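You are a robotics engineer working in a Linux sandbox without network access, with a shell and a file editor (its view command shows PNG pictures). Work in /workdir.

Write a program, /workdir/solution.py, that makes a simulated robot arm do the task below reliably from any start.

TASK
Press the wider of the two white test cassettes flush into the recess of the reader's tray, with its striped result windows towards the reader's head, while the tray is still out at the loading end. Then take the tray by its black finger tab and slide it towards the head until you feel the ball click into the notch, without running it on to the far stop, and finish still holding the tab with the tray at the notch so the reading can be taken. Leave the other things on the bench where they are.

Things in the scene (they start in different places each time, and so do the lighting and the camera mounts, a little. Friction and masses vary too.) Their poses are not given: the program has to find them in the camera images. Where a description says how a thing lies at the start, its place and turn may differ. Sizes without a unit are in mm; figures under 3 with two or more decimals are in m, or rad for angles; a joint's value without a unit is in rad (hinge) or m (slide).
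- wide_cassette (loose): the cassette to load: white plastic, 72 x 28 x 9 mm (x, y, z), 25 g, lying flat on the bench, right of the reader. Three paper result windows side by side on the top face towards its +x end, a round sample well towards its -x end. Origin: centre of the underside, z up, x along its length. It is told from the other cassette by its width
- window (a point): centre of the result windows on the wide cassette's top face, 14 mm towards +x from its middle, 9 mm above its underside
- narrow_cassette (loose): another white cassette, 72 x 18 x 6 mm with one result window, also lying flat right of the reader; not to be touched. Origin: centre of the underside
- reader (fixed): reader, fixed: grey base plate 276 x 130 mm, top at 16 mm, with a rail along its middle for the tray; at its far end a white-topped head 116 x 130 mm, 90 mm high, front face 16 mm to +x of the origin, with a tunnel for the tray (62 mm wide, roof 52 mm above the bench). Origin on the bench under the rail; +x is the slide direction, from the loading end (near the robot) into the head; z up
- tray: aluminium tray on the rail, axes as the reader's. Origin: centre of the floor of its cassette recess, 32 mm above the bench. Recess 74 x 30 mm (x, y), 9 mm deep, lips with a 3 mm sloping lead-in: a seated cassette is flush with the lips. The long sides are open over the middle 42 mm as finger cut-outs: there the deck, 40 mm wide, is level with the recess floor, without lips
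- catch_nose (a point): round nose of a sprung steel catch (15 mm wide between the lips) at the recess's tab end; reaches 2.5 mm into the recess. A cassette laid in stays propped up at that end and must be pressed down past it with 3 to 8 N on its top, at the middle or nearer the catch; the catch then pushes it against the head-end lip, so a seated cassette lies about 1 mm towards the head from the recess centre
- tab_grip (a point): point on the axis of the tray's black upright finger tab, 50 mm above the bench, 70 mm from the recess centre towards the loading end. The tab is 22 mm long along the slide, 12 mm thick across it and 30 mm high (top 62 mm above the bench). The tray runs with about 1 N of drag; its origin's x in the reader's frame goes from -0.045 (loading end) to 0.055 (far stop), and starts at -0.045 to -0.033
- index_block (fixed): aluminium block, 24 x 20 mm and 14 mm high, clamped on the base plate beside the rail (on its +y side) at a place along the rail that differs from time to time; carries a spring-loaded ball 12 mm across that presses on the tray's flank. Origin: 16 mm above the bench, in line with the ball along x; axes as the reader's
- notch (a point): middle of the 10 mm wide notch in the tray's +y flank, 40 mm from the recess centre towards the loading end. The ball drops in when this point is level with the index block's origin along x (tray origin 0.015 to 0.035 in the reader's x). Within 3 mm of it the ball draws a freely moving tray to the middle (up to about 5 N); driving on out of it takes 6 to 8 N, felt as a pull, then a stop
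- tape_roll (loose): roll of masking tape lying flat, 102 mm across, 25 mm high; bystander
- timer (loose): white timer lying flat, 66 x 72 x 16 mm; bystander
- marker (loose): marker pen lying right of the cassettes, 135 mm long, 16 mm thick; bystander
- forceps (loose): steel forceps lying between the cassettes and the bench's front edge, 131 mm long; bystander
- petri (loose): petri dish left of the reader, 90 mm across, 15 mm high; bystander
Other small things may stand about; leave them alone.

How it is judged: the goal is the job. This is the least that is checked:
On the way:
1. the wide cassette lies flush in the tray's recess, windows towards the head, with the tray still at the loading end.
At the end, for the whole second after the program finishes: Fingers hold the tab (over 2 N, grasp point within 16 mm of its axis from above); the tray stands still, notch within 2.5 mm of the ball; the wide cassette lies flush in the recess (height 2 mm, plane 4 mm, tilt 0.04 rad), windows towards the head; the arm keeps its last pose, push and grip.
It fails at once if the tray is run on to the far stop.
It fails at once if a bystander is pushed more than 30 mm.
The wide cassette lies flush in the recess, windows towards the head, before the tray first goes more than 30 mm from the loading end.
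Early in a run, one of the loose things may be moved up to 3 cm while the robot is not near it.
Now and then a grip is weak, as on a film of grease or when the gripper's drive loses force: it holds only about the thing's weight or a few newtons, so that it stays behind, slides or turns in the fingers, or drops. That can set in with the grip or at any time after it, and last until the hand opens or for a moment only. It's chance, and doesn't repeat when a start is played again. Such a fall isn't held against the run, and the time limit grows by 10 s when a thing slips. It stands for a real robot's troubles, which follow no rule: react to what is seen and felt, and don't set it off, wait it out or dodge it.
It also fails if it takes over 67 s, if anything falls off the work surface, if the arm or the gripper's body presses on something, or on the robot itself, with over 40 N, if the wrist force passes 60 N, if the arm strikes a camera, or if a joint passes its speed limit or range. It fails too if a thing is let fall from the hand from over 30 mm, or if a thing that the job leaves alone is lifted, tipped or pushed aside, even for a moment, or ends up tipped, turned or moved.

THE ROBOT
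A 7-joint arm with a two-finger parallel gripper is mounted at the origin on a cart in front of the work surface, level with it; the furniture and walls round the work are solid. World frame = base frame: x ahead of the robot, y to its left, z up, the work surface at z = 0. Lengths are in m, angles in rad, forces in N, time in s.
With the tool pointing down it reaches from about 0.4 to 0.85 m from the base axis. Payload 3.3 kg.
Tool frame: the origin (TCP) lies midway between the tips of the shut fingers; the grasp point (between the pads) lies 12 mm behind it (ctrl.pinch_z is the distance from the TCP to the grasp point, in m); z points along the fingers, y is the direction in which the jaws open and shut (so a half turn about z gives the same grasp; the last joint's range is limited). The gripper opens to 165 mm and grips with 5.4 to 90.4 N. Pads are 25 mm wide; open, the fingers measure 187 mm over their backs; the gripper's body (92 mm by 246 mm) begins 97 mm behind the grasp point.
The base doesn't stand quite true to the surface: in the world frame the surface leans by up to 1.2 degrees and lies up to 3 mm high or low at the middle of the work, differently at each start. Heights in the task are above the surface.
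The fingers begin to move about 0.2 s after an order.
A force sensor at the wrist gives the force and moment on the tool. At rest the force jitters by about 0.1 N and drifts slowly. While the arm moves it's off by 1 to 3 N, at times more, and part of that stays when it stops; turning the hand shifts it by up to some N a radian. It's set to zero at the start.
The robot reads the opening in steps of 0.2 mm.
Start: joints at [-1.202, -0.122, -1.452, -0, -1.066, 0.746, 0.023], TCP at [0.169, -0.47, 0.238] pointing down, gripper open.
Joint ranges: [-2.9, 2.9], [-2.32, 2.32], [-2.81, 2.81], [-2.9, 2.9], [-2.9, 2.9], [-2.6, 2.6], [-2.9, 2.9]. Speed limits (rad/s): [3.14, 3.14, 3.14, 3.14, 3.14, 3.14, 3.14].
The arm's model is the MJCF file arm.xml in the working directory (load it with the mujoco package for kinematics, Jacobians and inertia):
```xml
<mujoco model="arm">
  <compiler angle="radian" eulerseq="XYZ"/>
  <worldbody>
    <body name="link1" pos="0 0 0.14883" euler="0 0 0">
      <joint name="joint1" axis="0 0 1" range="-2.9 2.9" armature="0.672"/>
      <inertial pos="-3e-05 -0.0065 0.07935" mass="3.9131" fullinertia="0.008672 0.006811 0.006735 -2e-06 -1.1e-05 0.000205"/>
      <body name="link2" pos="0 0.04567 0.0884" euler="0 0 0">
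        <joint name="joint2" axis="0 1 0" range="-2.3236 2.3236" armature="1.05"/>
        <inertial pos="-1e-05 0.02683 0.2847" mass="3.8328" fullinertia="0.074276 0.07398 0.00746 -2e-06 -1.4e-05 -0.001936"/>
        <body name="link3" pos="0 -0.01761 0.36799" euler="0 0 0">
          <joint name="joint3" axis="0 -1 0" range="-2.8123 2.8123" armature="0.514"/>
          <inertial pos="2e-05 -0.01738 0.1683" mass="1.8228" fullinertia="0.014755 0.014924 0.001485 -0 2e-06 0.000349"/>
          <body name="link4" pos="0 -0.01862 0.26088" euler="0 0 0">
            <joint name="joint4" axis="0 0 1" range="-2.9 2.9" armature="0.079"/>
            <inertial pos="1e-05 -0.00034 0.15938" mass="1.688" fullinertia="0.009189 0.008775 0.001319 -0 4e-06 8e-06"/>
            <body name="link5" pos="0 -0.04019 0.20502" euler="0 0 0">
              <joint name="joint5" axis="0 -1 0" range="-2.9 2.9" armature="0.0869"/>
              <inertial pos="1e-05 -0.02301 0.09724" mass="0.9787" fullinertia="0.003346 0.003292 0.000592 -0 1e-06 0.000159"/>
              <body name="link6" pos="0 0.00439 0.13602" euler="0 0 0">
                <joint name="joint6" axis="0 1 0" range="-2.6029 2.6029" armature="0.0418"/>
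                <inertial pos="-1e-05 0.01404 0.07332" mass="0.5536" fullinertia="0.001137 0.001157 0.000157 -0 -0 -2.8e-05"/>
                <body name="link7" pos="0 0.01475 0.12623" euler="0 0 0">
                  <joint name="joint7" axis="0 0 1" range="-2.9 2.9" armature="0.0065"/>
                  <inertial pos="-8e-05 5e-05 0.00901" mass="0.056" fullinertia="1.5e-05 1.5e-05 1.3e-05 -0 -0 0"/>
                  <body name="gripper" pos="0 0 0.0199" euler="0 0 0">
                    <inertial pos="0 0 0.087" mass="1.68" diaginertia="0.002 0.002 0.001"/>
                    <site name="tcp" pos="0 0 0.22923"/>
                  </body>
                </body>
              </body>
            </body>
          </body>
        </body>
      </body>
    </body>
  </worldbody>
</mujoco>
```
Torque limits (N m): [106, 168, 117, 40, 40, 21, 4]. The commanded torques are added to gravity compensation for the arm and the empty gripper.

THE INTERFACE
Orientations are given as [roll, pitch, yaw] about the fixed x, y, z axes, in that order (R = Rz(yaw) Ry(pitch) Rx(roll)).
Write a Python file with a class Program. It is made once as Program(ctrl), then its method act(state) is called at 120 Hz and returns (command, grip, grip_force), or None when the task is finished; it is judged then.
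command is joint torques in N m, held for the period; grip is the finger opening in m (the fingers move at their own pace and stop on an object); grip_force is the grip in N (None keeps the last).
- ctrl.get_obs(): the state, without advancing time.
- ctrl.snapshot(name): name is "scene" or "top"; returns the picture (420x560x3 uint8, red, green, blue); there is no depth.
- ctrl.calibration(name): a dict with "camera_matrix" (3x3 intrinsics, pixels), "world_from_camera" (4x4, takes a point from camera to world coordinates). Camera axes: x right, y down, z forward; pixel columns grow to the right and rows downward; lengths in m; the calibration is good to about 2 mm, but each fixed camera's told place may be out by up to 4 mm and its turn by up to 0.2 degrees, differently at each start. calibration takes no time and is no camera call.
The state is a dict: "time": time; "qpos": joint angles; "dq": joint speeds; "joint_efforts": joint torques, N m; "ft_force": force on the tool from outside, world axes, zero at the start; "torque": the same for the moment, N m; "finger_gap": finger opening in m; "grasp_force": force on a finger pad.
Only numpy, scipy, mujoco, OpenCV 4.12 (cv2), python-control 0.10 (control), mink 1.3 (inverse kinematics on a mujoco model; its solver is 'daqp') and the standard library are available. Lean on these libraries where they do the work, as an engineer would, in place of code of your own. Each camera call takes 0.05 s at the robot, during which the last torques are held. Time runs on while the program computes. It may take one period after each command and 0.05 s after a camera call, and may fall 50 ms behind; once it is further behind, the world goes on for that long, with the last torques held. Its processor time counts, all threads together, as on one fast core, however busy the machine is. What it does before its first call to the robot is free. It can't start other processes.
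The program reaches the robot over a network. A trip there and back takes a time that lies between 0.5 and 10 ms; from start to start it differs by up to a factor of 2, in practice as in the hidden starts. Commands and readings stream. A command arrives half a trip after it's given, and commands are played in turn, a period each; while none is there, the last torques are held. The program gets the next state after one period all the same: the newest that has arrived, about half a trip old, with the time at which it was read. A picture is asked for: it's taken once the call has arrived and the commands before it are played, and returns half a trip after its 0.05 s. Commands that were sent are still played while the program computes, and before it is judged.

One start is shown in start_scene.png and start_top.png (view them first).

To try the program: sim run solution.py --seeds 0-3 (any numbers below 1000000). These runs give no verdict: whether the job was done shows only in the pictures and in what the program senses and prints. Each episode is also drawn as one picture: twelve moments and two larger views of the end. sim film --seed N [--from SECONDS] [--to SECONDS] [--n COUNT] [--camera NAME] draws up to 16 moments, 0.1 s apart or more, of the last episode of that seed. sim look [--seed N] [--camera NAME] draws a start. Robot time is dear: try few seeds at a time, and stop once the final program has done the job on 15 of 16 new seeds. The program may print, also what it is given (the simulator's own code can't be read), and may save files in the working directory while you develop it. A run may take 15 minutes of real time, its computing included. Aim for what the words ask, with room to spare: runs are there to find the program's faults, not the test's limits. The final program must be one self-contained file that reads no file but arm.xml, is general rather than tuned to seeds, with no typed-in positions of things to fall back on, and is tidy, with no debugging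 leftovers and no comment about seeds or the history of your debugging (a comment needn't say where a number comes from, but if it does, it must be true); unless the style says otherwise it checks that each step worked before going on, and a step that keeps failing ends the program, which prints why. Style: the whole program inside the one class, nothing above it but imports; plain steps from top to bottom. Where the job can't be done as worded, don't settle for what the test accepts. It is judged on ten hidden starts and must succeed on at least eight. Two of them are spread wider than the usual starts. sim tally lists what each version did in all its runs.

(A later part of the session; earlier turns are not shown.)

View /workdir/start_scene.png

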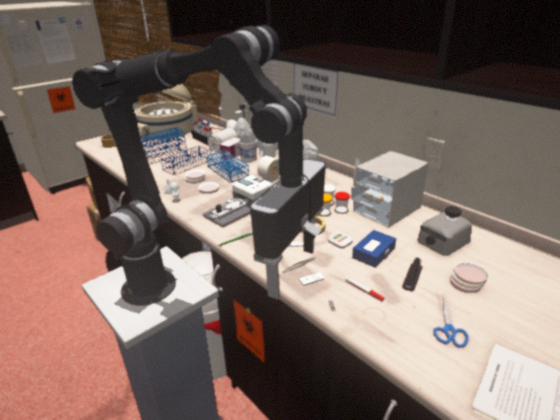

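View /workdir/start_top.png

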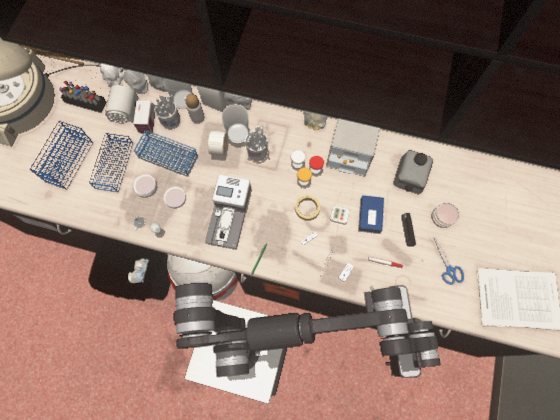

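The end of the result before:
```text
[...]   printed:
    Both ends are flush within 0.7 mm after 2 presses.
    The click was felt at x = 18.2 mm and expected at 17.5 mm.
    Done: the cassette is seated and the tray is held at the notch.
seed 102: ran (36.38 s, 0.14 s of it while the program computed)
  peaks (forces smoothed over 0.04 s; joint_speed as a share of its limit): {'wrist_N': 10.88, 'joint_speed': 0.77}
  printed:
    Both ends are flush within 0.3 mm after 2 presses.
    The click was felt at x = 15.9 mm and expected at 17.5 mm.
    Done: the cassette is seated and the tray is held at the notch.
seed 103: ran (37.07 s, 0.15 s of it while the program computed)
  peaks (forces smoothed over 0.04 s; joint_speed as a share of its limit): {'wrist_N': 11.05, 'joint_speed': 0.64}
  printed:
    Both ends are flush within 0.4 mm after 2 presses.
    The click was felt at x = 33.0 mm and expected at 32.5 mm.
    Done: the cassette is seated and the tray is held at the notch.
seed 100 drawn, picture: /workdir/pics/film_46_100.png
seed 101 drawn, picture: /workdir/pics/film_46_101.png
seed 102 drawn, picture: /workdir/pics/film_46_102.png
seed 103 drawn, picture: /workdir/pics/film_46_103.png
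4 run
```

```bash
cd /workdir; md5sum solution.py; sim run solution.py --seeds 104-109 | grep -v printed:
```

View /workdir/pics/film_46_102.png

```text
88d97a0e161c3dfa3566b20075670b30  solution.py
seed 104: ran (37.56 s, 0.22 s of it while the program computed)
  peaks (forces smoothed over 0.04 s; joint_speed as a share of its limit): {'wrist_N': 12.42, 'joint_speed': 0.75}
    Both ends are flush within 0.3 mm after 2 presses.
    The click was felt at x = 33.7 mm and expected at 33.0 mm.
    Done: the cassette is seated and the tray is held at the notch.
seed 105: ran (36.98 s, 0.28 s of it while the program computed)
  peaks (forces smoothed over 0.04 s; joint_speed as a share of its limit): {'wrist_N': 11.51, 'joint_speed': 0.63}
    Both ends are flush within 0.2 mm after 2 presses.
    The click was felt at x = 33.8 mm and expected at 33.0 mm.
    Done: the cassette is seated and the tray is held at the notch.
seed 106: ran (37.21 s, 0.28 s of it while the program computed)
  peaks (forces smoothed over 0.04 s; joint_speed as a share of its limit): {'wrist_N': 11.71, 'joint_speed': 0.63}
    Both ends are flush within 0.4 mm after 2 presses.
    The click was felt at x = 33.1 mm and expected at 30.5 mm.
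    Done: the cassette is seated and the tray is held at the notch.
seed 107: ran (36.44 s, 0.11 s of it while the program computed)
  peaks (forces smoothed over 0.04 s; joint_speed as a share of its limit): {'wrist_N': 11.45, 'joint_speed': 0.78}
    Both ends are flush within 0.2 mm after 2 presses.
    The click was felt at x = 24.6 mm and expected at 24.5 mm.
    Done: the cassette is seated and the tray is held at the notch.
seed 108: ran (45.18 s, 0.13 s of it while the program computed)
  peaks (forces smoothed over 0.04 s; joint_speed as a share of its limit): {'wrist_N': 11.88, 'joint_speed': 0.76}
    Both ends are flush within 0.6 mm after 2 presses.
    The click was felt at x = 20.7 mm and expected at 20.0 mm.
    Done: the cassette is seated and the tray is held at the notch.
seed 109: ran (36.12 s, 0.18 s of it while the program computed)
  peaks (forces smoothed over 0.04 s; joint_speed as a share of its limit): {'wrist_N': 11.17, 'joint_speed': 0.65}
    Both ends are flush within 0.3 mm after 2 presses.
    The click was felt at x = 26.9 mm and expected at 26.0 mm.
    Done: the cassette is seated and the tray is held at the notch.
seed 104 drawn, picture: /workdir/pics/film_52_104.png
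seed 105 drawn, picture: /workdir/pics/film_52_105.png
seed 106 drawn, picture: /workdir/pics/film_52_106.png
seed 107 drawn, picture: /workdir/pics/film_52_107.png
seed 108 drawn, picture: /workdir/pics/film_52_108.png
seed 109 drawn, picture: /workdir/pics/film_52_109.png
6 run
```

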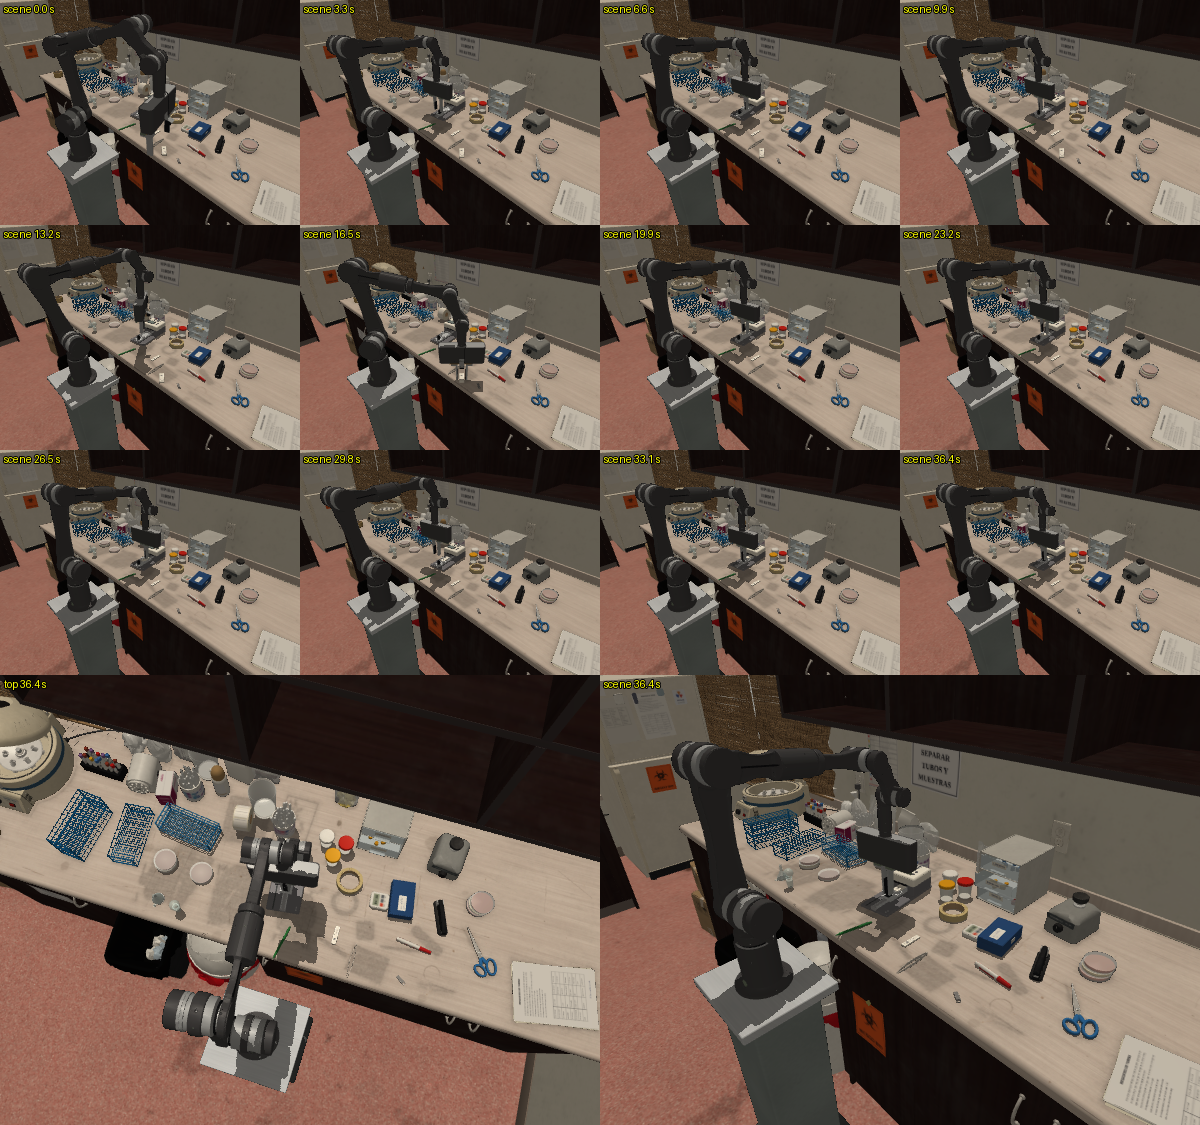

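```bash
cd /workdir; md5sum solution.py; ls pics | grep -E '_11[0-5].png' || sim run solution.py --seeds 110-115 | grep -v printed:; sim tally | tail -8; grep -n -e dbg -e '#D' -e seed -e 'print(' solution.py
```

```text
88d97a0e161c3dfa3566b20075670b30  solution.py
seed 110: ran (36.23 s, 0.22 s of it while the program computed)
  peaks (forces smoothed over 0.04 s; joint_speed as a share of its limit): {'wrist_N': 11.18, 'joint_speed': 0.75}
    Both ends are flush within 0.4 mm after 2 presses.
    The click was felt at x = 19.6 mm and expected at 19.5 mm.
    Done: the cassette is seated and the tray is held at the notch.
seed 111: ran (34.92 s, 0.23 s of it while the program computed)
  peaks (forces smoothed over 0.04 s; joint_speed as a share of its limit): {'wrist_N': 11.76, 'joint_speed': 0.6}
    Both ends are flush within 0.2 mm after 2 presses.
    The click was felt at x = 17.1 mm and expected at 14.0 mm.
    Done: the cassette is seated and the tray is held at the notch.
seed 112: ran (36.51 s, 0.07 s of it while the program computed)
  peaks (forces smoothed over 0.04 s; joint_speed as a share of its limit): {'wrist_N': 11.74, 'joint_speed': 0.76}
    Both ends are flush within 0.5 mm after 2 presses.
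    The click was felt at x = 16.2 mm and expected at 16.5 mm.
    Done: the cassette is seated and the tray is held at the notch.
seed 113: ran (35.05 s, 0.15 s of it while the program computed)
  peaks (forces smoothed over 0.04 s; joint_speed as a share of its limit): {'wrist_N': 11.5, 'joint_speed': 0.58}
    Both ends are flush within 0.2 mm after 2 presses.
    The click was felt at x = 25.0 mm and expected at 23.5 mm.
    Done: the cassette is seated and the tray is held at the notch.
seed 114: ran (35.29 s, 0.17 s of it while the program computed)
  peaks (forces smoothed over 0.04 s; joint_speed as a share of its limit): {'wrist_N': 11.46, 'joint_speed': 0.76}
    Both ends are flush within 0.3 mm after 2 presses.
    The click was felt at x = 16.2 mm and expected at 17.0 mm.
    Done: the cassette is seated and the tray is held at the notch.
seed 115: ran (47.03 s, 0.21 s of it while the program computed)
  peaks (forces smoothed over 0.04 s; joint_speed as a share of its limit): {'wrist_N': 11.59, 'joint_speed': 0.75}
    Both ends are flush within 0.2 mm after 2 presses.
    The click was felt at x = 33.6 mm and expected at 32.0 mm.
    Done: the cassette is seated and the tray is held at the notch.
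seed 110 drawn, picture: /workdir/pics/film_58_110.png
seed 111 drawn, picture: /workdir/pics/film_58_111.png
seed 112 drawn, picture: /workdir/pics/film_58_112.png
seed 113 drawn, picture: /workdir/pics/film_58_113.png
seed 114 drawn, picture: /workdir/pics/film_58_114.png
seed 115 drawn, picture: /workdir/pics/film_58_115.png
6 run
version 4, dev.py: 1 runs, on seeds 0; peak wrist force 20 N, highest fall 0 mm, largest shift of a thing to be left alone 0 mm
version 5, dev.py: 3 runs, on seeds 1-3; peak wrist force 13 N, highest fall 0 mm, largest shift of a thing to be left alone 0 mm
version 6, dev.py: 4 runs, on seeds 4,6,11,17; peak wrist force 11 N, highest fall 9 mm, largest shift of a thing to be left alone 0 mm
version 7, dev.py: 2 runs, on seeds 7,17; peak wrist force 57 N, highest fall 9 mm, largest shift of a thing to be left alone 0 mm
version 8, dev.py: 1 runs, on seeds 10; peak wrist force 11 N, highest fall 30 mm, largest shift of a thing to be left alone 0 mm
version 9, dev.py: 2 runs, on seeds 9,17; peak wrist force 12 N, highest fall 24 mm, largest shift of a thing to be left alone 0 mm
version 10, dev.py: 4 runs, on seeds 8,14,16,20; peak wrist force 19 N, highest fall 0 mm, largest shift of a thing to be left alone 0 mm
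version 11, solution.py as it stands: 16 runs, on seeds 100-115; peak wrist force 12 N, highest fall 0 mm, largest shift of a thing to be left alone 0 mm
70:            print(f"Stopped: {reason}")
82:        print("Done: the cassette is seated and the tray is held at the notch.")
156:            print("The cassette is not seated yet.")
275:                print(f"Both ends are flush within {worst * 1000:.1f} mm after {len(proud)} presses.")
293:            print("The tray is not held at the notch yet.")
314:        print(f"The click was felt at x = {hand_x * 1000:.1f} mm and expected at {notch_x * 1000:.1f} mm.")
```

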